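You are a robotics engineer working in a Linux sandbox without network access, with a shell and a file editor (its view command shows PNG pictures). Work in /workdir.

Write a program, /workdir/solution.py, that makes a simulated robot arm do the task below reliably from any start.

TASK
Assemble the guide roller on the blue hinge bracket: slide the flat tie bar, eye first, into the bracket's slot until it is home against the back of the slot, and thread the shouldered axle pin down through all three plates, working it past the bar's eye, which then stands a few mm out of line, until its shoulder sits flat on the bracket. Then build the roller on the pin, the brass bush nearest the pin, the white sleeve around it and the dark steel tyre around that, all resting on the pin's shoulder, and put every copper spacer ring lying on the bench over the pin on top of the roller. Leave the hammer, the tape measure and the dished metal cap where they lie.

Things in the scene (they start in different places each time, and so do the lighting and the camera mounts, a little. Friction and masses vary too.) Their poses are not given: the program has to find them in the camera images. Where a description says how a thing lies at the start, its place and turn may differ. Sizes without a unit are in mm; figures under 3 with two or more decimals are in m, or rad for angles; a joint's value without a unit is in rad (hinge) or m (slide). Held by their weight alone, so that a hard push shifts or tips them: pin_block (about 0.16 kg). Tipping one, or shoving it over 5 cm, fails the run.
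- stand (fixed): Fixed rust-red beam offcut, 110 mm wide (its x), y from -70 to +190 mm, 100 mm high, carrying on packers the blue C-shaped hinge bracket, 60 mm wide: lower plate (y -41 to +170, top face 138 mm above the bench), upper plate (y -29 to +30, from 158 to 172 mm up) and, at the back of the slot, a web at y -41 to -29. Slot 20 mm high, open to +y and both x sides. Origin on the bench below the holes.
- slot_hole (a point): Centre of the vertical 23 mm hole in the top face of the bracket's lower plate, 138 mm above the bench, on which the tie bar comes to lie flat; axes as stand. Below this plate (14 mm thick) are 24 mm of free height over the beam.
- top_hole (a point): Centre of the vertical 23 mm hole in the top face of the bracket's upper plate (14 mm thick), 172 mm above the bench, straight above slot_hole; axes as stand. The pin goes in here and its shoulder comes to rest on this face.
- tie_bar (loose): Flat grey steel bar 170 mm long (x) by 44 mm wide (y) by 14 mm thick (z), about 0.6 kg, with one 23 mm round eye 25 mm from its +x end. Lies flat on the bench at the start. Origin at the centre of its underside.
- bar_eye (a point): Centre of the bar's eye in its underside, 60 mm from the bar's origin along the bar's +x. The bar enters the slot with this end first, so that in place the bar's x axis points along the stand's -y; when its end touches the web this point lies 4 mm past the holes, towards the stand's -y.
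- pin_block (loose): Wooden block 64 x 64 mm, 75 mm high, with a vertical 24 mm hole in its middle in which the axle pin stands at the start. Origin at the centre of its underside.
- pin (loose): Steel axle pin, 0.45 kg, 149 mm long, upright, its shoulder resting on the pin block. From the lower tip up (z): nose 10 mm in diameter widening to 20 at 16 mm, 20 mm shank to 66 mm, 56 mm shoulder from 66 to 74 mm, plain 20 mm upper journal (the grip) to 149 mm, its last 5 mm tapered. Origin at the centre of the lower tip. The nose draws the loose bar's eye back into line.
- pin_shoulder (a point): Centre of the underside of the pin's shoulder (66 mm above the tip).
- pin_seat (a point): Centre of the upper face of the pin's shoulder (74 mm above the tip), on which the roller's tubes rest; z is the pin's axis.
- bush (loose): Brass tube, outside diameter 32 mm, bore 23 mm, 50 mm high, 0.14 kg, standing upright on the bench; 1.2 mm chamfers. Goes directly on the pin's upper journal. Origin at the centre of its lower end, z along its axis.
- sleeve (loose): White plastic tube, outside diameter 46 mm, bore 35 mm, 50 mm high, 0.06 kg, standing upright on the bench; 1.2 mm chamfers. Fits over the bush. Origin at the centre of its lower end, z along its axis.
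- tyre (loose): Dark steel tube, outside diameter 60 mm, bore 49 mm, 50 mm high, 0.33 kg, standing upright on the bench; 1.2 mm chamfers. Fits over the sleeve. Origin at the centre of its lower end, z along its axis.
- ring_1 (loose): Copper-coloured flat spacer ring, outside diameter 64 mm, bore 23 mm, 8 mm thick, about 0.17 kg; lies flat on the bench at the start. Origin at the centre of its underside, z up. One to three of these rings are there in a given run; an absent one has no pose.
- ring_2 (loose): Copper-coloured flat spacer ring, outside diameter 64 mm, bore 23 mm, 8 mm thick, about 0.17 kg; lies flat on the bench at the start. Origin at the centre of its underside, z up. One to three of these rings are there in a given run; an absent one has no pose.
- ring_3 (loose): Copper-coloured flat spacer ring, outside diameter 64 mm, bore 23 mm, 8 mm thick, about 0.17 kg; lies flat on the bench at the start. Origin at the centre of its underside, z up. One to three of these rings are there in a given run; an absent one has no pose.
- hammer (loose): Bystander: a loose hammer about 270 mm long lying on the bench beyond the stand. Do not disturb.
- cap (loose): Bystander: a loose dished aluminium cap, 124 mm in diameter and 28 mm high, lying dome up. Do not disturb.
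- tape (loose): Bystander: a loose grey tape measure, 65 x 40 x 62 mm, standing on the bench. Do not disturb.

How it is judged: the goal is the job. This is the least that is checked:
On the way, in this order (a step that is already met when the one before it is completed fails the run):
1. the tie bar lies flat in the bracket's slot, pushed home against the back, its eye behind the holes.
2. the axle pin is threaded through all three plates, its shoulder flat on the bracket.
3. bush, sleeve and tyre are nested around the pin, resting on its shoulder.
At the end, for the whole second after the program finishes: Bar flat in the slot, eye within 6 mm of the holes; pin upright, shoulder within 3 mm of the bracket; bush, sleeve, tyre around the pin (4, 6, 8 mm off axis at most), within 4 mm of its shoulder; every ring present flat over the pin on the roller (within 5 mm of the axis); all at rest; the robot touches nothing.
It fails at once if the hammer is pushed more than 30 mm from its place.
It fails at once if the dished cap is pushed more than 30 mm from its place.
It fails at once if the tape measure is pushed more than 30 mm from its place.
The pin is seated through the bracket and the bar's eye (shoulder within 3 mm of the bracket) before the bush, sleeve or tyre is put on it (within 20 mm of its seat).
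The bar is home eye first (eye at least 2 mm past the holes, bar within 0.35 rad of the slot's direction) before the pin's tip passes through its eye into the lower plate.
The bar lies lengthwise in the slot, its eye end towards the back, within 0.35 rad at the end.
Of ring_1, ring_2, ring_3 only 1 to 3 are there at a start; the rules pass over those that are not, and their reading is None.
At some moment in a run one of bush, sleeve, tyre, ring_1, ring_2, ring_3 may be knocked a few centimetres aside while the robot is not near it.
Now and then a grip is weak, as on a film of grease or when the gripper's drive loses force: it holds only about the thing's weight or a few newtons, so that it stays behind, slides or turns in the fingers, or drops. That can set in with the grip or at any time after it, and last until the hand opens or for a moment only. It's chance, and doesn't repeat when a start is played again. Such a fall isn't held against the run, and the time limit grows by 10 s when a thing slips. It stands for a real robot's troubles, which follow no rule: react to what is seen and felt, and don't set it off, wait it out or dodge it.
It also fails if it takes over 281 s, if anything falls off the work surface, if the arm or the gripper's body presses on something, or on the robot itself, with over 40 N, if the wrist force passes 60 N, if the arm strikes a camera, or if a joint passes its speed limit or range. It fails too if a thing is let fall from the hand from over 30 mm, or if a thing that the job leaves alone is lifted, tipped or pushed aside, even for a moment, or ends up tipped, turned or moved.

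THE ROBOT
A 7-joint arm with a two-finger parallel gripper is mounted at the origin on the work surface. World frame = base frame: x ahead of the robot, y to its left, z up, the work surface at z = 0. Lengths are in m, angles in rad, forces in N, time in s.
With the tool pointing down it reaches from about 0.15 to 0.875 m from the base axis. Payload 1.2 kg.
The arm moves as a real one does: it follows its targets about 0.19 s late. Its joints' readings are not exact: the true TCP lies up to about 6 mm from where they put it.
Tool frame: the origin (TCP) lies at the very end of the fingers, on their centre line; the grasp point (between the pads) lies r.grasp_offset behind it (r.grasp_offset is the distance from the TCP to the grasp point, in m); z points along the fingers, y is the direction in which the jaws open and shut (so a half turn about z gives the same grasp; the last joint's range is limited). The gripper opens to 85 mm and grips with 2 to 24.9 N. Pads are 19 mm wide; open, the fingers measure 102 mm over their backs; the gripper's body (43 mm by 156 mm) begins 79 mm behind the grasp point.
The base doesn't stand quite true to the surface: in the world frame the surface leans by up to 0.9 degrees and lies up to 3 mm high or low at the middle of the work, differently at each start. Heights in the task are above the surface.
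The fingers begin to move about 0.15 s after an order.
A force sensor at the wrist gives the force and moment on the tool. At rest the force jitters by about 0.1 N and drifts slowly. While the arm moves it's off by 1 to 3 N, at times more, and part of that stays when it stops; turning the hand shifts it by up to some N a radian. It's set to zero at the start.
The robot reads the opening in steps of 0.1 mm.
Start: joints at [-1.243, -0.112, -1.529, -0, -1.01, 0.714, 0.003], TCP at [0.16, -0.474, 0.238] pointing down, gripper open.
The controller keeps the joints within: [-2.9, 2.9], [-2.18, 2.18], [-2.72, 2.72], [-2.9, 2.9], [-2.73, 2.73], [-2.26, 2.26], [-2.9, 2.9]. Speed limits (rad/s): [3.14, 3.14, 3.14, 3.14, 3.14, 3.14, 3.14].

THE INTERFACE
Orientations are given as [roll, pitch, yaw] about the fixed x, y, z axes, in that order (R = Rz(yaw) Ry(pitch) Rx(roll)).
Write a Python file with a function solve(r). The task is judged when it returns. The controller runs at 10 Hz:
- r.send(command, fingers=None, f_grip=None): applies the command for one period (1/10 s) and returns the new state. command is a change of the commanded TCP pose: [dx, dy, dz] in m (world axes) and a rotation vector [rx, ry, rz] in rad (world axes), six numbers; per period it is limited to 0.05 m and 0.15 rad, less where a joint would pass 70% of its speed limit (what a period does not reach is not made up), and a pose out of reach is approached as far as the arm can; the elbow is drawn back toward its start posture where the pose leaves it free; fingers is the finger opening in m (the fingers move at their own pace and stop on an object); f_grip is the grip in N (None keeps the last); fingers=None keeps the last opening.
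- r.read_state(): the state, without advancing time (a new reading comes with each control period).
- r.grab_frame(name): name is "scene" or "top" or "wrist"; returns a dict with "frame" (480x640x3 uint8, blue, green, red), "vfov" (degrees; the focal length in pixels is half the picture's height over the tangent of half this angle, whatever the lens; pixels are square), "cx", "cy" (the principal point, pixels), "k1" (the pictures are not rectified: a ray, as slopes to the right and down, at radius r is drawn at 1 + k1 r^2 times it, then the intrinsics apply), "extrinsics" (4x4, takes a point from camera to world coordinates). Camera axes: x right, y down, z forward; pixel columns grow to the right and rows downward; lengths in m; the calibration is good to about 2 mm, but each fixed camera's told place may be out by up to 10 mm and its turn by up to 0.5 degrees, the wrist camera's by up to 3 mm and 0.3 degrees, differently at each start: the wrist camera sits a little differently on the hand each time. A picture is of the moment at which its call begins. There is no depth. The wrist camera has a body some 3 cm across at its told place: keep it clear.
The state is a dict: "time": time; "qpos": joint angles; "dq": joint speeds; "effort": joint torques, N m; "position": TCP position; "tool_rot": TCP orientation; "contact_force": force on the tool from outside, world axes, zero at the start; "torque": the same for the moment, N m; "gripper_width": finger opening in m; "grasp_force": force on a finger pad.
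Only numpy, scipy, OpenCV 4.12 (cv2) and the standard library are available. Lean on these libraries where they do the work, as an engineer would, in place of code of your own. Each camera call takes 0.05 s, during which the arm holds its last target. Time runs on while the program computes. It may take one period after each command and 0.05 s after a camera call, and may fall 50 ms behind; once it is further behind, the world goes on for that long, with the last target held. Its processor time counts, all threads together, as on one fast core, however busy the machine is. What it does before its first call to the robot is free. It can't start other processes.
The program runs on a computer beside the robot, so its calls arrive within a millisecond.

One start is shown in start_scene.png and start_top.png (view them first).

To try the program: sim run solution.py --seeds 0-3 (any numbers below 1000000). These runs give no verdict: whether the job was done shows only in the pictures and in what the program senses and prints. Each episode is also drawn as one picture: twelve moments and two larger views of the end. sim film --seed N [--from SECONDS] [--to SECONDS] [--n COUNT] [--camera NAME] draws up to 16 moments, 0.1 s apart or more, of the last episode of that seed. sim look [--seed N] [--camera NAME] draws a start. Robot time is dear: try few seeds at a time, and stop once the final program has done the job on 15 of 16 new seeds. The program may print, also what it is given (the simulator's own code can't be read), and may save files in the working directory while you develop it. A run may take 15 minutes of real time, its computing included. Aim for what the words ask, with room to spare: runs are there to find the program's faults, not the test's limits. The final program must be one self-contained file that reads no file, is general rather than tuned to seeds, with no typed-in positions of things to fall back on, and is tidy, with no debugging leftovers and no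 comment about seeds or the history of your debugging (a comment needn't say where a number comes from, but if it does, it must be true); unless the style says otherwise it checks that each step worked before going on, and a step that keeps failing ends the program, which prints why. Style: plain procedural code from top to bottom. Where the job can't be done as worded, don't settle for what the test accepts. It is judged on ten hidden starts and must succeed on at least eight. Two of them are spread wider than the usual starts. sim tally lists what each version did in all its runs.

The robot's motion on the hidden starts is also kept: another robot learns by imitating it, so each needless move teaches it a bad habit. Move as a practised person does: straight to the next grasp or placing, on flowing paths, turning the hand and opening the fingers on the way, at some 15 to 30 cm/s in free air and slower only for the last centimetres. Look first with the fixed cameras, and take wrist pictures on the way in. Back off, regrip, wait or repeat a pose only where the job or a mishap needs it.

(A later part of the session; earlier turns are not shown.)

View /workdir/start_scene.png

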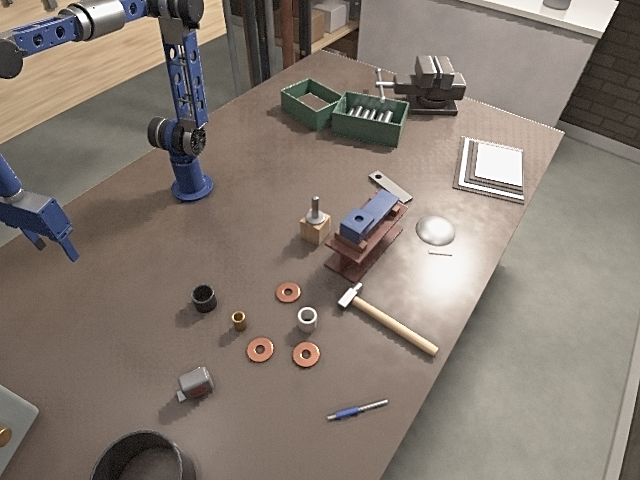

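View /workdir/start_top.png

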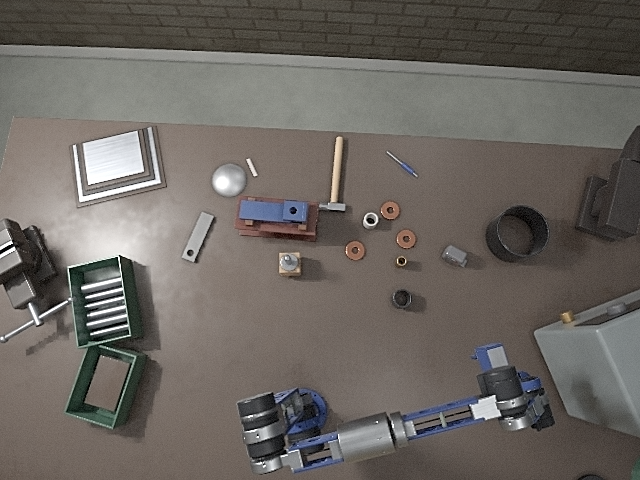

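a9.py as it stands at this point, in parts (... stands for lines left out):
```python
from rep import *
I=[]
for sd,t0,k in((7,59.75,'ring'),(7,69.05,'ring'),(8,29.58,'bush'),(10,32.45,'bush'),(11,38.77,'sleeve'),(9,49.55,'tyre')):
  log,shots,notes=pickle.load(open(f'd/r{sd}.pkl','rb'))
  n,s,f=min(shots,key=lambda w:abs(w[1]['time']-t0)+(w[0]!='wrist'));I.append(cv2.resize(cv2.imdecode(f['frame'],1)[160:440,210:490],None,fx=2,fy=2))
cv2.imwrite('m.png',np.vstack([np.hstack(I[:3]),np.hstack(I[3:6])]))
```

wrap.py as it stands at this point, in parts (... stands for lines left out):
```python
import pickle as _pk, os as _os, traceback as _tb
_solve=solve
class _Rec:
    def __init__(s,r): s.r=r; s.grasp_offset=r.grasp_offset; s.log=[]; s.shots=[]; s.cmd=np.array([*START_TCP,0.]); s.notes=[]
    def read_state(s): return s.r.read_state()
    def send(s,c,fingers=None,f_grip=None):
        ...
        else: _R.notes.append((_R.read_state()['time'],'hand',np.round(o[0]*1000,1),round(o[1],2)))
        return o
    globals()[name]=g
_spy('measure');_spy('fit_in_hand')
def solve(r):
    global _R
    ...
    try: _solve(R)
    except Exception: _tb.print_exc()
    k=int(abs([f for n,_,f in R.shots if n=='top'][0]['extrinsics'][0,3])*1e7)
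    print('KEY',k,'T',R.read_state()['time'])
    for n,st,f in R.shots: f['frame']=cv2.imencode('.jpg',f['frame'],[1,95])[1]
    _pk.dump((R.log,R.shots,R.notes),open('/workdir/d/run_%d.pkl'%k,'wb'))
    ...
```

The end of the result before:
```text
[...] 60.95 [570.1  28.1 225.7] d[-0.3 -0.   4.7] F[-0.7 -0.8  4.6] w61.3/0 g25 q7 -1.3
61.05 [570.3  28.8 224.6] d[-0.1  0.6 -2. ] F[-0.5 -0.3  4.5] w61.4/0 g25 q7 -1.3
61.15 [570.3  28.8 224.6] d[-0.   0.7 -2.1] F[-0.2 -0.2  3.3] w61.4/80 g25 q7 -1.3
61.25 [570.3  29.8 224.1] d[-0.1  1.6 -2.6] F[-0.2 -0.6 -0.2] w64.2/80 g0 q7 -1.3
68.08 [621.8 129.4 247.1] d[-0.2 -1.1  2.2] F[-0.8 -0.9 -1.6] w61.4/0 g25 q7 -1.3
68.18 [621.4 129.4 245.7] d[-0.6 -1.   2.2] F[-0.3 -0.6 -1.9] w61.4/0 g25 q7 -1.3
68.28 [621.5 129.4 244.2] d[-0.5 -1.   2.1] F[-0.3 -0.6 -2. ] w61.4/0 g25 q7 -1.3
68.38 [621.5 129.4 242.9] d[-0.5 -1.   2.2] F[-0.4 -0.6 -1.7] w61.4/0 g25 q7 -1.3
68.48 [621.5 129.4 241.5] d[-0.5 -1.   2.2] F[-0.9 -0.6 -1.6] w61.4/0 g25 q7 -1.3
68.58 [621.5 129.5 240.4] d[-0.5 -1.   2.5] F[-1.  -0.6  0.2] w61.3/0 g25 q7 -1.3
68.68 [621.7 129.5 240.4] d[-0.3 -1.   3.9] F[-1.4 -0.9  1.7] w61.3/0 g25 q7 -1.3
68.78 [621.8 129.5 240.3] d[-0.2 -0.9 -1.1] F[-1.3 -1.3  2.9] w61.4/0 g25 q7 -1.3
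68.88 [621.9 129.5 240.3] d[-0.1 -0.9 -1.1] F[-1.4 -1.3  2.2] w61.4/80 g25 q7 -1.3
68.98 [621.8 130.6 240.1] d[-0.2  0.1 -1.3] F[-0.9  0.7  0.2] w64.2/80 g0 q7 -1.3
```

```bash
cd /workdir; cat > a11.py <<'E'
from rep import *
import solution,collections
D=collections.defaultdict(list)
for sd in range(1,13):
  log,shots,notes=pickle.load(open(f'd/r{sd}.pkl','rb'))
  job,W=replay(sd);T=np.array([t for t,_ in W])
  for n in notes:
    if n[1] in (*TUBES,'ring'):
      s=W[np.searchsorted(T,n[0]-.04)-1][1];k=n[1];p=n[2]/1000
      rim = circle(22, 8) if k == "ring" else circle(WIDTH[k] * 500 - 2.5, 50)
      px=project(s,rim[None,:,:3]+p[:3]).astype(np.float32)
      b,g,r=np.median(cv2.remap(s['soft'],px,None,1)[0],axis=0)+5;B=np.median(s['soft'][:400:16,::16].reshape(-1,3),0)+5
      D[k].append((r/g,g/b,g/B[1]));D['bench'].append((B[2]/B[1],B[1]/B[0],B[1]))
np.set_printoptions(precision=2)
for k,v in D.items(): print(k,len(v),np.percentile(v,[0,2,50,98,100],axis=0).T.tolist().__repr__()[:0],*np.percentile(v,[0,2,50,98,100],axis=0).T)
E
python3 a11.py
```

```text
ring 389  [1.14 1.21 1.55 1.63 1.64] [1.28 1.31 1.37 1.42 1.44] [0.8  0.88 1.08 1.4  1.51]
bench 797  [1.13 1.17 1.19 1.22 1.25] [1.11 1.13 1.15 1.18 1.22] [116.55 130.93 150.51 168.12 174.9 ]
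tyre 147  [1.02 1.03 1.08 1.13 1.15] [0.9  0.99 1.05 1.08 1.1 ] [0.53 0.59 0.76 1.09 1.18]
bush 140  [1.07 1.08 1.22 1.28 1.3 ] [1.2  1.37 1.48 1.56 1.58] [0.69 0.94 1.31 1.51 1.6 ]
sleeve 121  [1.   1.   1.02 1.06 1.17] [0.93 1.03 1.06 1.1  1.11] [1.01 1.37 1.68 1.81 1.87]
```

```bash
cd /workdir; python3 - <<'E'
s=open('p1.py').read()
def rep(a,b):
    global s
    assert a in s,a
    s=s.replace(a,b)
a=s.index('def search_edges');b=s.index('def fit_edges')
s=s[:a]+'''def placed(edges, pose):
    return edges[:, :3] @ rotation(pose[3], pose[4]).T + pose[:3]


def search_edges(shot, edges, pose, reach):
    """The level shifts of a pose, up to reach, that lay its edges on the picture's; best first."""
    cell, eye, points = 0.001, shot["extrinsics"][:3, 3], placed(edges, pose)
    level = np.median(points[:, 2])

    def flattened(p):
        return eye[:2] + (p[:, :2] - eye[:2]) * (level - eye[2]) / (p[:, 2:] - eye[2])

    tangents = flattened(points + 1e-4 * edges[:, 3:] @ rotation(pose[3], pose[4]).T) - flattened(points)
    angles = 2 * np.arctan2(tangents[:, 1], tangents[:, 0])
    cells = np.rint((flattened(points) - pose[:2]) / cell).astype(int)
    low, high, n = cells.min(0), cells.max(0), int(reach / cell)
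    xs, ys = (pose[k] + cell * np.arange(low[k] - n, high[k] + n + 1) for k in (0, 1))
    view = plan_view(shot, shot["soft"], xs, ys, level)
    gx, gy = cv2.Sobel(view, -1, 0, 1), cv2.Sobel(view, -1, 1, 0)
    xx, yy, xy = (gx * gx).sum(2), (gy * gy).sum(2), (gx * gy).sum(2)
    cos2, sin2 = (cv2.GaussianBlur(v / (xx + yy + 80 ** 2), (0, 0), 0.8) for v in (yy - xx, -2 * xy))
    score = np.zeros((2 * n + 1, 2 * n + 1), np.float32)
    for (i, j), c, s in zip(cells - low, np.cos(angles).tolist(), np.sin(angles).tolist()):
        window = np.s_[i:i + 2 * n + 1, j:j + 2 * n + 1]
        score += c * cos2[window] + s * sin2[window]
    shifts = cell * np.arange(-n, n + 1)
    found = peaks(score / len(cells), pose[0] + shifts, pose[1] + shifts, 3)
    return [(value, np.array([*place, *pose[2:]])) for value, place in found if value > 0.3]


'''+s[b:]
rep('''    def placed(p):
        return edges[:, :3] @ rotation(p[3], p[4]).T + p[:3]

''','')
rep("points = placed(pose)","points = placed(edges, pose)")
rep('''        jacobian = np.array([((project(shot, placed(pose + 1e-4 * np.eye(5)[k])) - pixels) * normal).sum(1)
                             for k in free]).T[seen] / 1e-4''','''        moved = np.array([project(shot, placed(edges, pose + 1e-4 * np.eye(5)[k])) for k in free])
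        jacobian = ((moved - pixels) * normal).sum(2).T[seen] / 1e-4''')
a=s.index('def has_colour');b=s.index('def calibrate_wrist')
s=s[:a]+'''def has_colour(shot, kind, points):
    """Whether the picture shows the colour of this kind of thing at these points."""
    pixels = project(shot, points[None]).astype(np.float32)
    blue, green, red = np.median(cv2.remap(shot["soft"], pixels, None, cv2.INTER_LINEAR)[0], axis=0) + 5
    bench, grey = np.median(shot["soft"][:400:16, ::16, 1]), red < 1.3 * blue
    return {"ring": red > 1.12 * green and red > 1.42 * blue, "bush": green > 1.22 * blue and red < 1.4 * green,
            "sleeve": grey and green > 0.9 * bench, "tyre": grey and green < 1.35 * bench, "pin": grey}[kind]


def measure(shot, kind, pose, reach, load=None):
    """The pose of a thing standing within reach of the given one, or None if the picture does not show it."""
    edges = EDGES[kind]
    if in_picture(project(shot, placed(edges, pose))).mean() < 0.75:
        return None
    free = {"stand": (0, 1, 2, 3), "bar": (0, 1, 2, 3), "ring": (0, 1, 2)}.get(kind, (0, 1))
    for _, guess in search_edges(shot, edges, pose, reach):
        found, agreement = fit_edges(shot, edges, guess, free, (7, 4, 3, 2), load)
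        if agreement > (0.4 if kind in TUBES else 0.5) and abs(found[2] - pose[2]) < 0.02:
            if kind not in FACES or has_colour(shot, kind, placed(FACES[kind], found)):
                return found
    return None


def silhouette(shot, kind, pose):
    """The edges that a fallen tube or pin shows to the camera: each cylinder's flanks and ends."""
    eye = (shot["extrinsics"][:3, 3] - pose[:3]) @ rotation(pose[3], pose[4])
    facing = np.arctan2(eye[1], eye[0])
    edges = []
    for radius, start, end in CYLINDERS[kind]:
        for side in (-1, 1):
            x, y, _ = radius * heading(facing + side * np.arccos(radius / 1000 / np.hypot(*eye[:2])))
            edges.append(polyline([(x, y, start), (x, y, end)], 2))
        for z in (start, end) if radius > 10 else ():
            rim = circle(radius, z)
            edges.append(rim[rim[:, :3] @ heading(facing) > 0])
    return np.vstack(edges)


def measure_fallen(shot, kind, near, bench, reach, yaws):
    """The pose of a tube or pin lying on its side near a place, or None. Its top points away from its yaw."""
    rests = PIN_RESTS if kind == "pin" else [(WIDTH[kind] / 2, -np.pi / 2)]
    middle = np.array([0, 0, SHOULDER if kind == "pin" else TUBE_HEIGHT]) / 2
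    guesses = []
    for height, pitch in rests:
        for yaw in yaws:
            pose = np.r_[near[:2] - (rotation(yaw, pitch) @ middle)[:2], bench + height, yaw, pitch]
            guesses += search_edges(shot, silhouette(shot, kind, pose), pose, reach)[:1]
    fits = []
    for _, pose in sorted(guesses, key=lambda guess: -guess[0])[:5]:
        for reaches in ((8, 5), (4, 3, 2)):
            pose, agreement = fit_edges(shot, silhouette(shot, kind, pose), pose, (0, 1, 3), reaches)
        core = np.linspace(*{"pin": (-0.045, 0.075)}.get(kind, (0.008, 0.042)), 15)[:, None] * UP
        if agreement > 0.45 and has_colour(shot, kind, placed(core, pose)):
            fits.append((agreement, pose))
    return max(fits, key=lambda fit: fit[0])[1] if fits else None


'''+s[b:]
rep('''circle(12, 8, count=32)]),
}
''','''circle(12, 8, count=32)]),
}
# Where to sample a thing's colour.
FACES = {"ring": circle(22, 8), **{kind: circle(WIDTH[kind] * 500 - 2.5, 50) for kind in TUBES}}
# Radius, start and end of the cylinders that make up a thing, and the two ways (height, pitch) a pin can lie.
CYLINDERS = {"pin": [(10, -50, 0), (28, 0, 8), (10, 8, 78)], **{kind: [(WIDTH[kind] * 500, 0, 50)] for kind in TUBES}}
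PIN_RESTS = [(0.029, np.radians(-104.5)), (0.0265, np.radians(-71))]
''')
open('p1.py','w').write(s)
E
cat > p2.py <<'E'


# ---------------------------------------------------------------- keeping clear

def box_points(pose, x0, x1, half, top):
    """Points about 10 mm apart over the top of a box (mm) standing at a pose."""
    x, y = np.meshgrid(np.linspace(x0, x1, int((x1 - x0) / 10) + 2), np.linspace(-half, half, int(half / 5) + 2))
    return placed(np.c_[x.ravel(), y.ravel(), np.full(x.size, top)] / 1000, pose)


def obstacles(job, apart_from=None):
    """Points on the tops of everything that stands on the bench."""
    stand = job.stand.pose
    points = [np.c_[job.clutter + job.top_shift, np.full(len(job.clutter), 0.065)],
              box_points(stand, -190, 70, 55, 124), box_points(stand, -170, 41, 30, 152),
              box_points(stand, -30, 41, 30, 172), circle(45, 75)[:, :3] + job.block]
    for thing in job.things:
        if thing is apart_from or thing is job.held:
            continue
        if thing.kind == "bar":
            points.append(box_points(thing.pose, -85, 85, 22, 14))
        elif thing.kind == "pin":
            points += [placed(circle(radius, z, count=24), thing.pose) for radius, z in ((10, 83), (28, 8))]
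        else:
            top = 8 if thing.kind == "ring" else 50
            points.append(placed(circle(WIDTH[thing.kind] * 500, top, count=24), thing.pose))
    return np.vstack(points)


def hand_boxes(opening, pitch=0.0):
    """Fingertips, fingers, body, camera and wrist, each as centre x, y, half sizes x, y, and height over the TCP."""
    half = opening * 500
    x, y, half_x, half_y, z = np.array([(0, 0, 10, half + 9, 0), (0, 0, 14, half + 22, 28), (0, 0, 24, 78, 78),
                                        (-65, -16, 22, 18, 130), (0, 0, 50, 50, 150)]).T / 1000
    c, s = np.cos(pitch), np.sin(pitch)
    return np.c_[x * c + (z + 0.025) * s, y, half_x * c + 0.025 * abs(s), half_y, z * c - x * s - half_x * abs(s)]


def box_gaps(boxes, xy, yaw, points):
    """Level distance of every point from every box of a hand at this place and yaw."""
    local = (points[:, :2] - xy) @ rotation(yaw)[:2, :2]
    outside = abs(local - boxes[:, None, :2]) - boxes[:, None, 2:4]
    return np.linalg.norm(np.maximum(outside, 0), axis=2) + np.minimum(outside.max(2), 0)


def room(boxes, tcp, yaw, points, enough):
    """The hand's least level gap, up to enough, from the points that stand higher than its parts."""
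    points = points[abs(points[:, :2] - tcp[:2]).max(1) < 0.25]
    tall = points[:, 2] > tcp[2] + boxes[:, 4:] - 0.006
    return np.min(box_gaps(boxes, tcp[:2], yaw, points)[tall], initial=enough)


def outward_yaw(xy):
    """The hand's yaw at this place with the last joint at zero."""
    return np.pi + np.arctan2(xy[1], xy[0])


def within_twist(yaw, *places):
    return all(abs(yaw - outward_yaw(xy)) < LAST_JOINT for xy in places)


def roomy_yaw(job, thing):
    """The yaw nearest the present one at which the hand has room to grip a round thing."""
    tcp, boxes = thing.pose[:3] + GRIP_Z[thing.kind] * UP, hand_boxes(opening_for(thing))
    points = obstacles(job, thing)
    points = points[np.hypot(*(points[:, :2] - tcp[:2]).T) < 0.14]
    yaws = [yaw for yaw in job.yaw + np.radians(np.arange(-200, 201, 8)) if within_twist(yaw, tcp, job.stand.pose)]
    return min(yaws, key=lambda yaw: abs(yaw - job.yaw) - 250 * room(boxes, tcp, yaw, points, 0.018))


def route(job, end, rise, drop, opening, target, via):
    """Corners [x, y, z, yaw] of the lowest way that rises, arches over everything, and drops to the end."""
    start, share = np.r_[job.tcp, job.yaw], np.linspace(0, 1, 41)
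    way = start + share[:, None] * (end - start)
    if via is not None:
        first, second = np.hypot(*(via - start[:3])[:2]), np.hypot(*(end[:3] - via)[:2])
        way[:, :2] = CubicSpline([0, first / (first + second), 1], [start[:2], via[:2], end[:2]])(share)
    boxes, points = hand_boxes(opening), obstacles(job, target)
    if job.held is not None:
        half_length, half_width, _, bottom = load_box(job)
        boxes = np.vstack([boxes, (0, 0, half_length, half_width, bottom)])
    for corner in way:
        close = points[abs(points[:, :2] - corner[:2]).max(1) < 0.13]
        near = box_gaps(boxes, corner[:2], corner[3], close) < 0.02
        corner[2] = np.max((close[:, 2] - boxes[:, 4:])[near], initial=0.0) + 0.022
        if via is not None and np.hypot(*(corner[:2] - via[:2])) < 0.1:
            corner[2] = max(corner[2], via[2])
    way[0, 2], way[-1, 2] = max(way[0, 2], start[2] + rise), max(way[-1, 2], end[2] + drop)
    crests = [0]
    while crests[-1] < len(way) - 1:
        i = crests[-1]
        crests.append(i + 1 + np.argmax((way[i + 1:, 2] - way[i, 2]) / np.arange(1, len(way) - i)))
    way[:, 2] = np.interp(share, share[crests], way[crests, 2])
    return np.vstack([start, way, end])


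# ---------------------------------------------------------------- moving

def command(job, tcp, yaw=None, pitch=None):
    """Send the arm towards a pose for one period, and make sure that the load is still there."""
    step = tcp - job.tcp
    step *= min(1.0, 0.048 / (np.linalg.norm(step) + 1e-9))
    angles = np.array([job.yaw, job.pitch])
    turn = np.array([job.yaw if yaw is None else yaw, job.pitch if pitch is None else pitch]) - angles
    turn *= min(1.0, 0.145 / (np.linalg.norm(turn) + 1e-9))
    spin = Rotation.from_matrix(rotation(*(angles + turn)) @ rotation(*angles).T).as_rotvec()
    job.state = job.r.send([*step, *spin], fingers=job.opening, f_grip=GRIP)
    job.tcp, (job.yaw, job.pitch) = job.tcp + step, angles + turn
    if job.held is not None and job.state["gripper_width"] < WIDTH[job.held.kind] - 0.006:
        kind, job.held = job.held.kind, None
        raise Mishap(f"the {kind} slipped out of the fingers")


def wait(job, periods):
    for _ in range(periods):
        command(job, job.tcp)


def check_for_collision(job, first_force):
    if np.linalg.norm(job.state["contact_force"] - first_force) > 20:
        command(job, job.state["position"] + 0.005 * UP)
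        raise Mishap("the hand ran into something")


def time_path(corners, end_speed=0.0):
    """Round off the corners [x, y, z, angles...] and time the path: (times, samples)."""
    legs = np.diff(corners, axis=0)
    marks = np.r_[0, np.cumsum(np.linalg.norm(np.c_[legs[:, :3], 0.1 * legs[:, 3:]], axis=1) + 1e-6)]
    even = np.linspace(0, marks[-1], int(marks[-1] / 0.002) + 4)
    path = np.array([np.interp(even, marks, column) for column in corners.T]).T
    path = np.pad(path, ((30, 30), (0, 0)), mode="reflect", reflect_type="odd")
    path = gaussian_filter1d(path, 6, axis=0)[30:-30]
    ds = even[1]
    slope = np.gradient(path, ds, axis=0)
    bend = np.linalg.norm(np.gradient(slope[:, :3], ds, axis=0), axis=1)
    speed = 1 / np.maximum.reduce([np.linalg.norm(slope[:, :3], axis=1) / SPEED,
                                   np.linalg.norm(slope[:, 3:], axis=1) / TURN_RATE,
                                   np.sqrt(bend / (1.5 * ACCEL)), 1 / (0.02 + 6 * even)])
    speed[0], speed[-1] = 0.0, end_speed
    for i in range(1, len(speed)):
        speed[i] = min(speed[i], np.sqrt(speed[i - 1] ** 2 + 2 * ACCEL * ds))
    for i in range(len(speed) - 2, -1, -1):
        speed[i] = min(speed[i], np.sqrt(speed[i + 1] ** 2 + ACCEL * ds))
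    return np.r_[0, np.cumsum(2 * ds / (speed[1:] + speed[:-1]))], path


def travel(job, aim, rise, drop, look=None, target=None, end_speed=0.0, opening=None, via=None):
    """Go to aim(), an [x, y, z, yaw] that may improve as look(shot) is shown pictures on the way.

    The fingers take their new opening once clear of the start. The hand does not drop onto a target
    that the wrist camera has not found; if the target has moved, it stops and False is returned.
    """
    planned, start = aim(), job.tcp.copy()
    width = max(job.state["gripper_width"], opening or 0.0)
    times, path = time_path(route(job, planned, rise, drop, width, target, via), end_speed)
    away = np.hypot(*(path[:, :2] - start[:2]).T)
    steer = np.clip(away / (0.6 * away[-1]), 0, 1) if away[-1] > 0.02 else np.ones(len(path))
    first_force = job.state["contact_force"]
    shift, clock, periods = np.zeros(4), 0.0, 0
    while clock < times[-1] or abs(aim() - planned - shift)[:3].max() > 0.001:
        before, left = job.r.read_state()["time"], aim()[:3] - job.tcp
        homing = target is not None and np.hypot(*left[:2]) < 0.2
        if look and np.linalg.norm(left) > (0.015 if homing else 0.03) and (homing or periods % 4 == 3):
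            look(wrist_shot(job))
        clock += PERIOD + min(job.r.read_state()["time"] - before, 0.05)
        pose = np.array([np.interp(clock, times, column) for column in path.T])
        if target is not None:
            if np.hypot(*(aim() - planned)[:2]) > 0.03:
                return False
            if not target.sights and np.linalg.norm(pose[:3] - planned[:3]) < 0.04:
                raise Mishap(f"the {target.kind} is not where it was expected")
        if opening is not None and np.interp(clock, times, away) >= min(0.02, 0.5 * away[-1]):
            job.opening = opening
        shift += np.clip(0.6 * (aim() - planned - shift), -0.012, 0.012)
        pose += shift * np.interp(clock, times, steer)
        command(job, pose[:3], pose[3])
        check_for_collision(job, first_force)
        if job.held is not None and job.state["grasp_force"] < 0.85 * GRIP:
            if np.linalg.norm(job.state["position"] - job.gripped_at) < 0.003:
                command(job, job.gripped_at)
                let_go(job)
                raise WeakGrip("the grip gave way before the lift")
        periods += 1
    job.rest_force = job.state["contact_force"]
    return True


def glide(job, *corners):
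    """Move through these corners, each [x, y, z] or [x, y, z, yaw, pitch], with no heed to obstacles."""
    here = np.r_[job.tcp, job.yaw, job.pitch]
    times, path = time_path(np.array([here, *(np.r_[corner, here[len(corner):]] for corner in corners)]))
    first_force = job.state["contact_force"]
    for clock in np.arange(PERIOD, times[-1] + PERIOD, PERIOD):
        pose = np.array([np.interp(clock, times, column) for column in path.T])
        command(job, pose[:3], *pose[3:])
        check_for_collision(job, first_force)


def feed(job, direction, goal, touch, limit, careful=None):
    """Push towards a goal, yielding sideways, until the touch force is felt there or the limit before it.

    It slows near the goal, and near the careful place where one thing enters another.
    Returns how far short of the goal the hand stopped, and whether it was stopped by force.
    """
    speed = 0.02
    while True:
        position, force = job.state["position"], job.state["contact_force"] - job.rest_force
        resistance, short, ahead = -force @ direction, (goal - position) @ direction, (goal - job.tcp) @ direction
        blocked = resistance > (touch if short < 0.005 else limit)
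        if blocked or short < -0.008 or ahead < -0.022:
            command(job, job.tcp + (ahead - short - 0.001) * direction)
            return short, blocked
        speed = min(speed + 0.025, np.clip(3.5 * (ahead - 0.001), 0.014, 0.08))
        if careful is not None:
            entry = (careful - job.tcp) @ direction
            speed = min(speed, 0.035 + 4 * max(entry - 0.003, -entry - 0.010, 0))
        if resistance > 5:
            speed = min(speed, 0.02)
        sideways = (force + resistance * direction) * [1, 1, 0]
        sideways *= max(1 - 2.5 / (np.linalg.norm(sideways) + 1e-9), 0)
        command(job, job.tcp + speed * PERIOD * direction + np.clip(0.0001 * sideways, -0.001, 0.001))


# ---------------------------------------------------------------- gripping

def load_box(job):
    """The held thing's half length, half width, top and bottom in the hand frame."""
    kind, z = job.held.kind, job.grip[2]
    if kind == "bar":
        return 0.085 + abs(job.grip[0]), 0.022, z + 0.014, z - 0.085 * abs(np.sin(job.grip[4]))
    if kind == "pin":
        return 0.028, 0.028, z + SHOULDER, z - SHANK
    return WIDTH[kind] / 2, WIDTH[kind] / 2, z + (RING_HEIGHT if kind == "ring" else TUBE_HEIGHT), z


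def fit_in_hand(job, shot, pose, free, reaches):
    edges = EDGES["pin_top" if job.held is job.pin else job.held.kind]
    return fit_edges(in_hand_frame(shot), edges, pose, free, reaches)


def watch_grip(job, shot):
    """Follow the held thing if it slides or turns in the fingers."""
    free = {"bar": (0, 2, 4), "ring": (0, 4)}.get(job.held.kind, (2,))
    hangs = free == (2,)
    pose, agreement = fit_in_hand(job, shot, job.grip_seen, free, (8, 4, 2))
    if agreement < 0.45:
        slips = np.outer([6, 12, 18], [0, 0, -0.001, 0, 0]) if hangs else np.outer([-3, -1, 1, 3], [0, 0, 0, 0, 0.15])
        fits = [fit_in_hand(job, shot, job.grip_seen + slip, free, (8, 4, 2)) for slip in slips]
        pose, agreement = max([(pose, agreement + 0.1), *fits], key=lambda fit: fit[1])
    if agreement > 0.45 and (not hangs or job.grip_seen[2] - pose[2] > 0.002):
        job.grip, job.grip_seen = job.grip + pose - job.grip_seen, pose


def opening_for(thing):
    return min(WIDTH[thing.kind] + 0.022, 0.085)


def close_on(job, thing):
    """Close the fingers on a thing, easing up if their tips press on the bench."""
    job.opening = 0.0
    for period in range(15):
        before, pressing = job.state["gripper_width"], job.state["contact_force"][2] - job.rest_force[2] > 2.5
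        command(job, job.tcp + max(job.state["position"][2] + 0.0003 - job.tcp[2], 0) * pressing * UP)
        if period >= 2 and abs(job.state["gripper_width"] - before) < 0.0005:
            break
    if abs(job.state["gripper_width"] - WIDTH[thing.kind]) > 0.005:
        raise Mishap(f"the fingers did not close on the {thing.kind}")
    job.held, job.gripped_at = thing, job.state["position"]


def grip(job, thing):
    """Grip an upright thing and measure how it sits in the fingers."""
    close_on(job, thing)
    shot = wrist_shot(job)
    offset = (thing.pose[:3] - shot["hand"][:3, 3]) @ shot["hand"][:3, :3]
    job.grip = np.array([offset[0], 0.0, offset[2], np.pi * round((thing.pose[3] - job.yaw) / np.pi), 0.0])
    pose, agreement = fit_in_hand(job, shot, job.grip, (0, 1), (6, 3, 2))
    job.grip_seen = pose if agreement > 0.4 else job.grip
    if thing is not job.pin:
        job.grip = job.grip_seen


def tcp_for(job, place, yaw):
    """Where the TCP must be, at this yaw, for the held thing's origin to be at a place."""
    return place[:3] - rotation(yaw) @ (job.grip[:3] * [1, 0, 1])


def let_go(job):
    """Open the fingers just clear of the held thing, and note where it stands."""
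    thing, job.held = job.held, None
    origin = job.state["position"] + rotation(job.yaw, job.pitch) @ job.grip[:3]
    thing.pose = np.r_[origin, job.yaw + job.grip[3], 0.0]
    job.opening, job.way_out = min(WIDTH[thing.kind] + 0.016, 0.085), 0.05
    for _ in range(10):
        wait(job, 1)
        if job.state["gripper_width"] > WIDTH[thing.kind] + 0.004:
            break


def pick_up(job, thing, hand_yaw, also=(), via=None):
    """Go to a thing and grip it at hand_yaw(), looking at it, and at the others named, on the way."""
    def aim():
        centre_of_mass = thing.pose[:3] - 0.0035 * heading(thing.pose[3]) * (thing is job.bar)
        return np.r_[centre_of_mass + GRIP_Z[thing.kind] * UP, thing.pose[3] + turn]

    def look(shot):
        for each in (thing, *also):
            look_at(job, shot, each)

    thing.sights, drop = [], 0.11 if thing is job.bar else 0.075
    for _ in range(TRIES):
        turn = hand_yaw() - thing.pose[3]
        if travel(job, aim, job.way_out, drop, look, thing, opening=opening_for(thing), via=via):
            job.way_out, thing.home = 0.05, thing.pose.copy()
            return grip(job, thing)
        job.way_out, via = 0.0, None
    raise Mishap(f"the {thing.kind} cannot be pinned down in the pictures")


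def carry(job, aim, rise, drop, look):
    """Lift the held thing and take it to aim(), gripping afresh if the grip gives way before it is lifted."""
    thing = job.held
    for _ in range(TRIES):
        try:
            return travel(job, aim, rise, drop, look, end_speed=0.025)
        except WeakGrip as why:
            print(f"{job.state['time']:.1f} s: {why}")
            grip(job, thing)
    raise GiveUp(f"the grip on the {thing.kind} keeps giving way")


def put_back(job):
    """Return the held thing to where it was picked up."""
    home, yaw, deep = job.held.home, job.yaw, SHANK * (job.held is job.pin)
    carry(job, lambda: np.r_[tcp_for(job, home, yaw) + (deep + 0.008) * UP, yaw], job.way_out, 0.04,
          lambda shot: watch_grip(job, shot))
    feed(job, -UP, tcp_for(job, home, yaw), 4.0, 9.0)
    let_go(job)


# ---------------------------------------------------------------- keeping track of things

def new_thing(kind, pose):
    return SimpleNamespace(kind=kind, pose=np.array(pose, float), sights=[], on_bench=True, home=None,
                           raised=BLOCK_Z * (kind == "pin"))


def survey(job):
    """Find everything with the fixed cameras."""
    top, scene = fixed_shot(job, "top"), fixed_shot(job, "scene")
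    stand, bar = find_stand(top), find_bar(top)
    if stand is None or bar is None:
        raise GiveUp("the stand or the tie bar is not to be seen")
    job.first_top, job.stand, job.bar = top, new_thing("stand", stand), new_thing("bar", bar)
    job.things = [job.bar]
    for kind in ("pin", *TUBES, "ring"):
        found = [(score, xy) for score, xy in find_round(top, kind)
                 if not covers("bar", bar, xy[None])[0] and not covers("bracket", stand, xy[None])[0]]
        if kind == "tyre":
            found.sort(key=lambda place: -min(place[0], 1.0) - 1.5 * dark_from_the_side(scene, place[1]))
        found = [place for place in found if place[0] > 0.6][:3] if kind == "ring" else found[:1]
        if not found:
            raise GiveUp(f"no {kind} is to be seen")
        job.things += [new_thing(kind, [*xy, BLOCK_Z * (kind == "pin"), 0, 0]) for _, xy in found]
    job.pin = job.things[1]
    job.block = job.pin.pose[:3] * [1, 1, 0]
    job.clutter = find_clutter(top, [(thing.kind, thing.pose) for thing in (job.stand, *job.things)])


def align_top_camera(job, first_places):
    """Learn the top camera's offset from the things that the wrist camera has seen too."""
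    pairs = list(zip((job.stand, *job.things), first_places))
    job.top_shift = np.median([thing.pose[:2] - first for thing, first in pairs if thing.sights], axis=0)
    job.block[:2] += job.top_shift
    for thing, _ in pairs:
        if not thing.sights:
            thing.pose[:2] += job.top_shift


def follow_knocks(job):
    """Note, with the top camera, any tube or ring that has been knocked aside."""
    top = fixed_shot(job, "top")
    for thing in job.things[2:]:
        if thing.on_bench:
            places = find_round(top, thing.kind, thing.pose[:2] - job.top_shift)
            places = [xy + job.top_shift for score, xy in places if score > 0.7]
            places = [xy for xy in places if not taken_by_twin(job, thing, np.r_[xy, 0])]
            if places and all(np.hypot(*(xy - thing.pose[:2])) > 0.012 for xy in places):
                thing.pose[:2] = places[0]


# ---------------------------------------------------------------- after a slip

def find_on_axis(job, thing, heights):
    """The pose of a thing over the bracket's hole, at the first of these heights at which it shows."""
    shot, axis = wrist_shot(job), (job.stand if thing is job.pin else job.pin).pose[:2]
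    for z in heights:
        found = measure(shot, thing.kind, np.array([*axis, z, 0, 0]), 0.004)
        if found is not None and np.hypot(*(found[:2] - axis)) < 0.0045 and abs(found[2] - z) < 0.005:
            return np.r_[found[:2], z, 0, 0]
    return None


def find_below(job, thing, near, levels):
    """Look for a thing near a place: upright at one of these levels over the bench, or fallen over."""
    shot, bench = wrist_shot(job), bench_height(job, near)
    yaws = np.radians(np.arange(0, 360, 6)) if thing is job.bar else [0.0]
    for level in levels:
        guesses = [np.array([*near[:2], bench + level, yaw, 0]) for yaw in yaws]
        if thing is job.bar:
            guesses = [guess for pose in guesses for guess in search_edges(shot, EDGES["bar"], pose, 0.05)]
            guesses = [pose for _, pose in sorted(guesses, key=lambda guess: -guess[0])[:4]]
        for guess in guesses:
            found = measure(shot, thing.kind, guess, 0.006 if thing is job.bar else 0.06)
            if found is not None and not taken_by_twin(job, thing, found):
                if thing is not job.bar or shows_eye(shot, found, level):
                    thing.pose, thing.on_bench = found, level == thing.raised
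                    return True
    if thing.kind in CYLINDERS:
        yaws = np.radians(np.arange(0, 360 if thing is job.pin else 180, 8))
        found = measure_fallen(shot, thing.kind, near, bench, 0.06, yaws)
        if found is not None:
            thing.pose, thing.on_bench = found, True
            return True
    return False


def shows_eye(shot, pose, level):
    """Whether the bar's eye is at the end where this pose has it; on the bracket it may be hidden in the slot."""
    eye, tail = (fit_edges(shot, circle(11.5, 14, x), pose, (0,), (3, 2))[1] for x in (60, -60))
    return tail < 0.5 if level else eye > tail


def look_from_above(job, xy):
    """Take the empty hand to where the wrist camera has a clear view of a place."""
    yaw = outward_yaw(xy)
    travel(job, lambda: np.r_[xy + 0.05 * heading(yaw)[:2], 0.16, yaw], 0.03, 0.0, opening=0.085)
    wait(job, 3)


def changed_places(job, thing):
    """Where the top camera newly shows something of this thing's colour, likeliest first."""
    aside = np.r_[START_TCP, outward_yaw(START_TCP)]
    travel(job, lambda: aside, 0.03, 0.0, opening=0.085)
    wait(job, 3)
    mix = {"bush": (0, 0, 3), "sleeve": (1, -2, 0), "tyre": (-1, -2, 0), "ring": (0, 3, 0)}.get(thing.kind, (0.5, -4, 0))
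    now, first = (plan_view(shot, shot["contrast"] @ np.float32(mix), MAP_X, MAP_Y, 0.02)
                  for shot in (fixed_shot(job, "top"), job.first_top))
    score = band(np.minimum(now, now - first), 0, 16)
    places = np.dstack(np.meshgrid(MAP_X, MAP_Y, indexing="ij")).reshape(-1, 2) + job.top_shift
    known = covers("stand", job.stand.pose, places) | (np.hypot(*(places - job.block[:2]).T) < 0.04)
    known |= abs(np.hypot(*places.T) - 0.52) > 0.31
    score[known.reshape(score.shape)] = 0
    return [xy + job.top_shift for value, xy in peaks(score, MAP_X, MAP_Y, 3) if value > 0.1]


def find_again(job, thing, seat):
    """Find a thing that got away and leave it ready to be picked up. Returns True if it fell into its seat."""
    lost_at = job.state["position"]
    on_high = covers("stand", job.stand.pose, lost_at[None, :2])[0] and lost_at[2] > PLATE_Z
    job.opening, job.way_out = 0.085 if job.tcp[2] > 0.07 else opening_for(thing), 0.0
    height = max(job.tcp[2], seat[2] + 0.1 if on_high else thing.raised + 0.13)
    glide(job, np.r_[job.tcp[:2], height], np.r_[job.tcp[:2], height + 0.1 * abs(job.pitch), job.yaw, 0.0])
    wait(job, 3)
    if on_high and thing is not job.bar:
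        found = find_on_axis(job, thing, seat[2] + np.arange(0, 0.08, 0.008))
        if found is not None:
            thing.pose, thing.on_bench = found, False
            return found[2] < seat[2] + 0.004
    ledges = {"bar": [PLATE_Z], "ring": [PLATE_Z + 0.024, 0.1]}.get(thing.kind, []) if on_high else []
    if not find_below(job, thing, lost_at, [*ledges, thing.raised]):
        for xy in (*changed_places(job, thing), (thing.pose if thing.home is None else thing.home)[:2]):
            look_from_above(job, xy)
            if find_below(job, thing, xy, [thing.raised]):
                break
        else:
            raise GiveUp(f"the {thing.kind} got away and is not to be found")
    if thing.pose[4]:
        stand_up(job, thing)
    return False


def free_spot(job, thing, pitch):
    """The nearest place on the bench where the leaning hand has room to stand a tube up."""
    points, boxes = obstacles(job, thing), hand_boxes(0.085, pitch)
    spots = [np.r_[radius * heading(bearing)[:2], GRIP_Z[thing.kind]]
             for radius in np.arange(0.42, 0.66, 0.04) for bearing in np.arange(-0.8, 0.7, 0.07)]
    spot = min(spots, key=lambda spot: np.hypot(*(spot - thing.pose[:3])[:2])
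               - 50 * room(boxes, spot - 0.03 * UP, outward_yaw(spot), points, 0.035))
    return np.r_[spot[:2], bench_height(job, spot)]


def stand_up(job, thing):
    """Grip a fallen tube or pin with the hand leaning one way, and stand it up by leaning the other way."""
    lean, is_pin = -0.55, thing is job.pin
    hold = np.array([0, 0, 0.034 if is_pin else TUBE_HEIGHT / 2])

    def grip_pose(pose):
        tcp = placed(hold[None], pose)[0] - 0.011 * rotation(pose[3], lean)[:, 2]
        twist = np.clip(wrap(pose[3] - outward_yaw(tcp)), -2.8, 2.8)
        return np.r_[tcp[:2], max(tcp[2], bench + 0.008), outward_yaw(tcp) + twist, lean]

    def awkwardness(pose):
        tcp = grip_pose(pose)
        gap = room(hand_boxes(opening_for(thing), lean), tcp, tcp[3], obstacles(job, thing), 0.02)
        return abs(tcp[3] - outward_yaw(tcp)) - 200 * gap

    bench = bench_height(job, thing.pose)
    if not is_pin:
        other_end = np.r_[placed(2 * hold[None], thing.pose)[0], thing.pose[3] + np.pi, thing.pose[4]]
        thing.pose = min((thing.pose, other_end), key=awkwardness)
    above = grip_pose(thing.pose) + [0, 0, 0.08, 0, 0]
    travel(job, lambda: above[:4] + [0, 0, 0.06, 0], 0.0, 0.0, opening=min(opening_for(thing) + 0.01, 0.085))
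    glide(job, above)
    wait(job, 3)
    middle = placed(np.array([[0, 0, SHOULDER if is_pin else TUBE_HEIGHT]]) / 2, thing.pose)[0]
    found = measure_fallen(wrist_shot(job), thing.kind, middle, bench, 0.02, thing.pose[3] + np.array([-0.15, 0, 0.15]))
    if found is None:
        raise Mishap(f"the fallen {thing.kind} has rolled on")
    tcp = grip_pose(found)
    glide(job, tcp + [0, 0, 0.06, 0, 0], tcp)
    job.rest_force = job.state["contact_force"]
    close_on(job, thing)
    job.grip = np.r_[(found[:3] - job.state["position"]) @ rotation(job.yaw, lean) * [1, 0, 1], 0, 0]

    upright = lean - found[4]
    place = job.block + (bench_height(job, job.block) + BLOCK_Z) * UP if is_pin else free_spot(job, thing, upright)
    turn, points = outward_yaw(place), obstacles(job)
    yaw = max(turn + np.array([0, 0.5, -0.5, 1, -1]),
              key=lambda yaw: room(hand_boxes(0.04, upright), place + hold, yaw, points, 0.03))
    down = np.r_[place - rotation(yaw, upright) @ job.grip[:3], yaw, upright]
    high = max(route(job, down[:4], 0.1, 0.1, 0.085, None, None)[:, 2].max() + 0.04, 0.2)
    glide(job, np.r_[job.tcp[:2], high], np.r_[down[:2], high, yaw, upright],
          down + [0, 0, 0.012 + SHANK * is_pin, 0, 0])
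    wait(job, 2)
    job.rest_force = job.state["contact_force"]
    feed(job, -UP, down[:3], 3.0, 9.0)
    let_go(job)
    back = job.tcp + 0.04 * rotation(yaw, upright)[:, 2]
    glide(job, back, np.r_[back[:2], place[2] + 0.12], np.r_[place[:2], place[2] + 0.16, yaw, 0.0])
    job.way_out = 0.0


# ---------------------------------------------------------------- the steps

def bar_yaws(job):
    """The hand's yaws for gripping the bar and at the slot: little turning, and the camera over the eye if it can be."""
    stand, bar = job.stand.pose, job.bar.pose
    options = [(bar[3] + np.pi * k, stand[3] + np.pi * (k + 2 * turns)) for k in range(-4, 5) for turns in range(-3, 4)]
    options = [(a, b) for a, b in options if within_twist(a, bar) and within_twist(b, stand)]
    return min(options, key=lambda o: 0.5 * abs(o[0] - job.yaw) + abs(o[1] - o[0]) + 0.7 * np.cos(o[0] - bar[3]))


def fit_bar(job, bar, seat):
    """Lay the tie bar on the lower plate and slide it into the slot until it is home."""
    stand = job.stand
    if not job.heights:  # the first move swings past the stand, so that the wrist camera sees it and the bench
        first_places = [thing.pose[:2].copy() for thing in (stand, *job.things)]
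        via = stand.pose[:3] * [0.85, 0.85, 0] - 0.04 * heading(stand.pose[3]) + (BRACKET_Z + 0.08) * UP
        pick_up(job, bar, lambda: bar_yaws(job)[0], [stand, *job.things[1:]], via)
        align_top_camera(job, first_places)
    else:
        pick_up(job, bar, lambda: bar_yaws(job)[0], [stand])
    turn = min((np.pi * 2 * k - job.grip[3] for k in range(-4, 5)),
               key=lambda turn: abs(stand.pose[3] + turn - outward_yaw(stand.pose)))

    def on_plate(back):
        """The TCP with the bar lying on the lower plate this far short of home."""
        return tcp_for(job, seat() - back * heading(stand.pose[3]), stand.pose[3] + turn)

    def distance_to_go():
        return (on_plate(0) - job.state["position"]) @ heading(stand.pose[3])

    def look(shot):
        watch_grip(job, shot)
        look_at(job, shot, stand, load_box(job))

    if bar.on_bench or distance_to_go() > 0.065:
        carry(job, lambda: np.r_[on_plate(0.072) + 0.008 * UP, stand.pose[3] + turn], 0.04, 0.03, look)
        if not stand.sights:
            raise Mishap("the wrist camera did not find the bracket")
        if feed(job, -UP, on_plate(0.072), 6.0, 12.0)[0] > 0.006:
            raise Mishap("the bar did not come to lie on the lower plate")
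    else:
        glide(job, np.r_[on_plate(distance_to_go()) + 0.002 * UP, stand.pose[3] + turn])
    for _ in range(TRIES):
        _, blocked = feed(job, heading(stand.pose[3]), on_plate(0), 6.0, 12.0, careful=on_plate(0.059))
        watch_grip(job, wrist_shot(job))
        home = blocked and distance_to_go() < 0.003
        if blocked and not home:
            glide(job, job.tcp - 0.008 * heading(stand.pose[3]))
        let_go(job)
        bar.on_bench = False
        if home:
            return
        print(f"{job.state['time']:.1f} s: the bar is not home yet")
        glide(job, np.r_[bar.pose[:2], on_plate(0)[2]])
        grip(job, bar)
    raise GiveUp("the bar does not slide home")


def fit_over_hole(job, thing, seat):
    """Thread the pin through the plates, or put a tube or a ring over the pin, down to its seat."""
    is_pin = thing is job.pin
    if not is_pin and thing.home is None:
        follow_knocks(job)
    pick_up(job, thing, lambda: roomy_yaw(job, thing))
    yaw = job.yaw
    if is_pin and thing.on_bench:
        job.block[:2] = thing.home[:2]

    # Heights over the seat: where the thing first meets the stack, where it is likeliest to catch,
    # and below which nothing is left for it to catch on.
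    first = SHANK if is_pin else job.pin.pose[2] + SHOULDER + JOURNAL - seat()[2]
    catch = {"pin": SHANK - 0.026, "sleeve": TUBE_HEIGHT, "tyre": TUBE_HEIGHT}.get(thing.kind, first - 0.002)
    through = {"pin": 0.02, "ring": 0.006}.get(thing.kind, 0.03)

    def over_seat(height):
        return tcp_for(job, seat() + height * UP, yaw)

    carry(job, lambda: np.r_[over_seat(first + 0.003), yaw], 0.04 + SHANK * is_pin, 0.025,
          lambda shot: watch_grip(job, shot))
    for nudge in NUDGES:
        if any(nudge):
            print(f"{job.state['time']:.1f} s: the {thing.kind} caught on the way down")
            glide(job, job.tcp + 0.008 * UP, np.r_[over_seat(0)[:2] + nudge, job.tcp[2] + 0.008])
        touch, limit = (8.0, 22.0) if is_pin else (3.5, 9.0)
        short, blocked = feed(job, -UP, over_seat(0), touch, limit, careful=over_seat(catch))
        if short < through:
            break
    else:
        job.way_out = first + 0.02
        raise Mishap(f"the {thing.kind} keeps catching")
    z = seat()[2]
    let_go(job)
    thing.pose[2], thing.on_bench = (z + thing.pose[2]) / 2 if abs(short) < 0.003 else z, False
    job.way_out = job.pin.pose[2] + SHOULDER + JOURNAL + 0.015 - job.tcp[2]
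    if not (blocked and short < 0.008) and find_on_axis(job, thing, [z]) is None:
        raise Mishap(f"the {thing.kind} was neither felt nor seen on its seat")


def do_step(job, step, thing, seat):
    """Carry out one step, putting mishaps right and trying again."""
    for attempt in range(TRIES + 1):
        try:
            if attempt and job.held is not None:
                if job.pitch:
                    raise GiveUp(f"the {thing.kind} could not be stood up")
                put_back(job)
            elif attempt and find_again(job, thing, seat()):
                return
            return step(job, thing, seat)
        except Mishap as mishap:
            print(f"{job.state['time']:.1f} s: {mishap}")
    raise GiveUp(f"the {thing.kind} could not be fitted in {TRIES + 1} tries")


def solve(r):
    state = r.read_state()
    job = SimpleNamespace(r=r, state=state, tcp=np.array(START_TCP), yaw=state["tool_rot"][2], pitch=0.0,
                          opening=0.085, way_out=0.0, rest_force=np.zeros(3), held=None,
                          camera_shift=np.zeros(3), top_shift=np.zeros(2), heights={})
    try:
        calibrate_wrist_camera(job)
        survey(job)
        stand, (bar, pin, *parts) = job.stand, job.things
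        do_step(job, fit_bar, bar, lambda: stand.pose[:3] + PLATE_Z * UP - 0.056 * heading(stand.pose[3]))
        do_step(job, fit_over_hole, pin, lambda: stand.pose[:3] + BRACKET_Z * UP)
        for tube in parts[:3]:
            do_step(job, fit_over_hole, tube, lambda: pin.pose[:3] + SHOULDER * UP)
        for below, ring in enumerate(parts[3:]):
            height = SHOULDER + TUBE_HEIGHT + below * RING_HEIGHT
            do_step(job, fit_over_hole, ring, lambda: pin.pose[:3] + height * UP)
        glide(job, job.tcp + (job.way_out + 0.02) * UP)
        print(f"Assembled, with {len(parts) - 3} spacer ring(s).")
    except (GiveUp, Mishap) as why:
        print("Stopped:", why)
E
python3 - <<'E'
s=open('p1.py').read()
def rep(a,b):
    global s
    assert a in s,a
    s=s.replace(a,b)
rep('''class GiveUp''','''class WeakGrip(Mishap):
    """The fingers lost their force while the thing still stood in its place."""


class GiveUp''')
a=s.index('    for kind, pose in known:');b=s.index('# ---------------------------------------------------------------- measuring with')
s=s[:a]+'''    for kind, pose in known:
        places = places[~covers(kind, pose, places)]
    return places


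'''+s[b:]
rep('''def find_clutter''','''def covers(kind, pose, places):
    """Which of these places a thing covers in a plan view, with a margin for its height."""
    local = (places - pose[:2]) @ rotation(pose[3])[:2, :2]
    box = {"stand": (-0.06, 0.135, 0.095), "bracket": (-0.06, 0.13, 0.06), "bar": (0.0, 0.102, 0.039)}.get(kind)
    if box:
        return (abs(local[:, 0] - box[0]) < box[1]) & (abs(local[:, 1]) < box[2])
    return np.hypot(*local.T) < (0.06 if kind == "pin" else WIDTH[kind] / 2 + 0.016)


def find_clutter''')
rep('''    if found is None or any(other is not thing and other.kind == thing.kind
                            and np.linalg.norm((other.pose - found)[:3]) < 0.03 for other in job.things):''','''    if found is None or taken_by_twin(job, thing, found):''')
rep('''def look_at(''','''def taken_by_twin(job, thing, place):
    """Whether another thing of the same kind is known to lie at this place."""
    return any(other is not thing and other.kind == thing.kind and np.linalg.norm(other.pose[:3] - place[:3]) < 0.03
               for other in job.things)


def look_at(''')
rep("def find_bar(top, least=0.12):","def find_bar(top):");rep("score > least","score > 0.12")
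open('p1.py','w').write(s)
s=open('wrap.py').read()
rep("_spy('measure');","""_feed=feed
def feed(job,d,*a,**k):
    o=_feed(job,d,*a,**k); _R.fl.append('%s%s %.1f%s'%(job.held.kind,'' if d[2] else '>',o[0]*1e3,'' if o[1] else '!')); return o
_mf=measure_fallen
def measure_fallen(*a):
    o=_mf(*a); print('  fallen',round(_R.read_state()['time'],1),o); return o
_spy('measure');""")
rep("s.notes=[]","s.notes=[]; s.fl=[]")
rep("    print('KEY'","    print(' | '.join(R.fl))\n    print('KEY'")
open('wrap.py','w').write(s)
E
cat > x_drop.py <<'E'
# development only: open the fingers in mid-carry once per listed kind
DROPS={'pin':.19,'bush':.10,'sleeve':.13,'tyre':.12}
_cmd=command;_until=[0]
def command(job,*a,**k):
    h=job.held
    if h is not None and not job.pitch and h.kind in DROPS and job.state['position'][2]>DROPS[h.kind]+(.03 if h.kind=='pin' else 0):
        DROPS.pop(h.kind);_until[0]=job.state['time']+.25;print('DROP',h.kind,job.state['time'],job.state['position'])
    return _cmd(job,*a,**k)
def HOOK(s,c,f,g):
    if s.r.read_state()['time']<_until[0]: f=s.r.read_state()['gripper_width']+.004
    return c,f,g
E
cat p1.py p2.py > solution.py; python3 t_survey.py | cut -c1-60 | head -3; time ./go.sh 3 x_drop.py
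```

```text
0 [-1.8 -0.6 -1.9] 0.75 [0.97, 0.91, 0.88] [(0.91, 0.57), (0
1 [-1.7  2.3 -1.2] 0.77 [0.92, 0.86, 0.53] [(1.24, 0.98), (0
2 [-2.8 -0.2 -0.2] 0.73 [0.95, 0.92] [(1.14, 1.0), (0.53, 0.
seed 3: ran (83.71 s, 5.21 s of it while the program computed)
  peaks (forces smoothed over 0.04 s; joint_speed as a share of its limit): {'wrist_N': 37.19, 'joint_speed': 0.68}
  printed:
    DROP pin 18.2917 [0.4142 0.122  0.2258]
    18.8 s: the pin slipped out of the fingers
      fallen 19.9 None
      fallen 27.6 [ 0.3677 -0.0257  0.0214  1.9326 -1.2392]
      fallen 30.6 [ 0.3662 -0.0199  0.0238  1.8561 -1.8239]
    40.4 s: the pin is not where it was expected
      fallen 41.5 None
      fallen 50.5 None
      fallen 53.4 [ 0.5136  0.1772  0.0264  0.7482 -1.8239]
      fallen 57.6 [ 0.4981  0.1676  0.0238  0.7498 -1.2392]
    68.4 s: the pin is not where it was expected
      fallen 70.1 None
      fallen 78.7 [ 0.4664  0.1286  0.0232  3.5209 -1.2392]
      fallen 81.1 [ 0.4702  0.1294  0.0231  3.5199 -1.2392]
    82.1 s: the hand ran into something
    82.3 s: the hand ran into something
    Stopped: the pin could not be fitted in 5 tries
    bar 3.0 | bar> -0.0 | pin 64.6 | pin 10.9
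    KEY 2307239 T 82.325
    WEAK [(18.6, 0.0, 23.3), (18.7, 0.0, 20.6), (18.8, 0.0, 9.3)] 3
seed 3 drawn, picture: /workdir/pics/film_48_3.png
1 run

real	1m48.395s
user	0m0.055s
sys	0m0.007s
```

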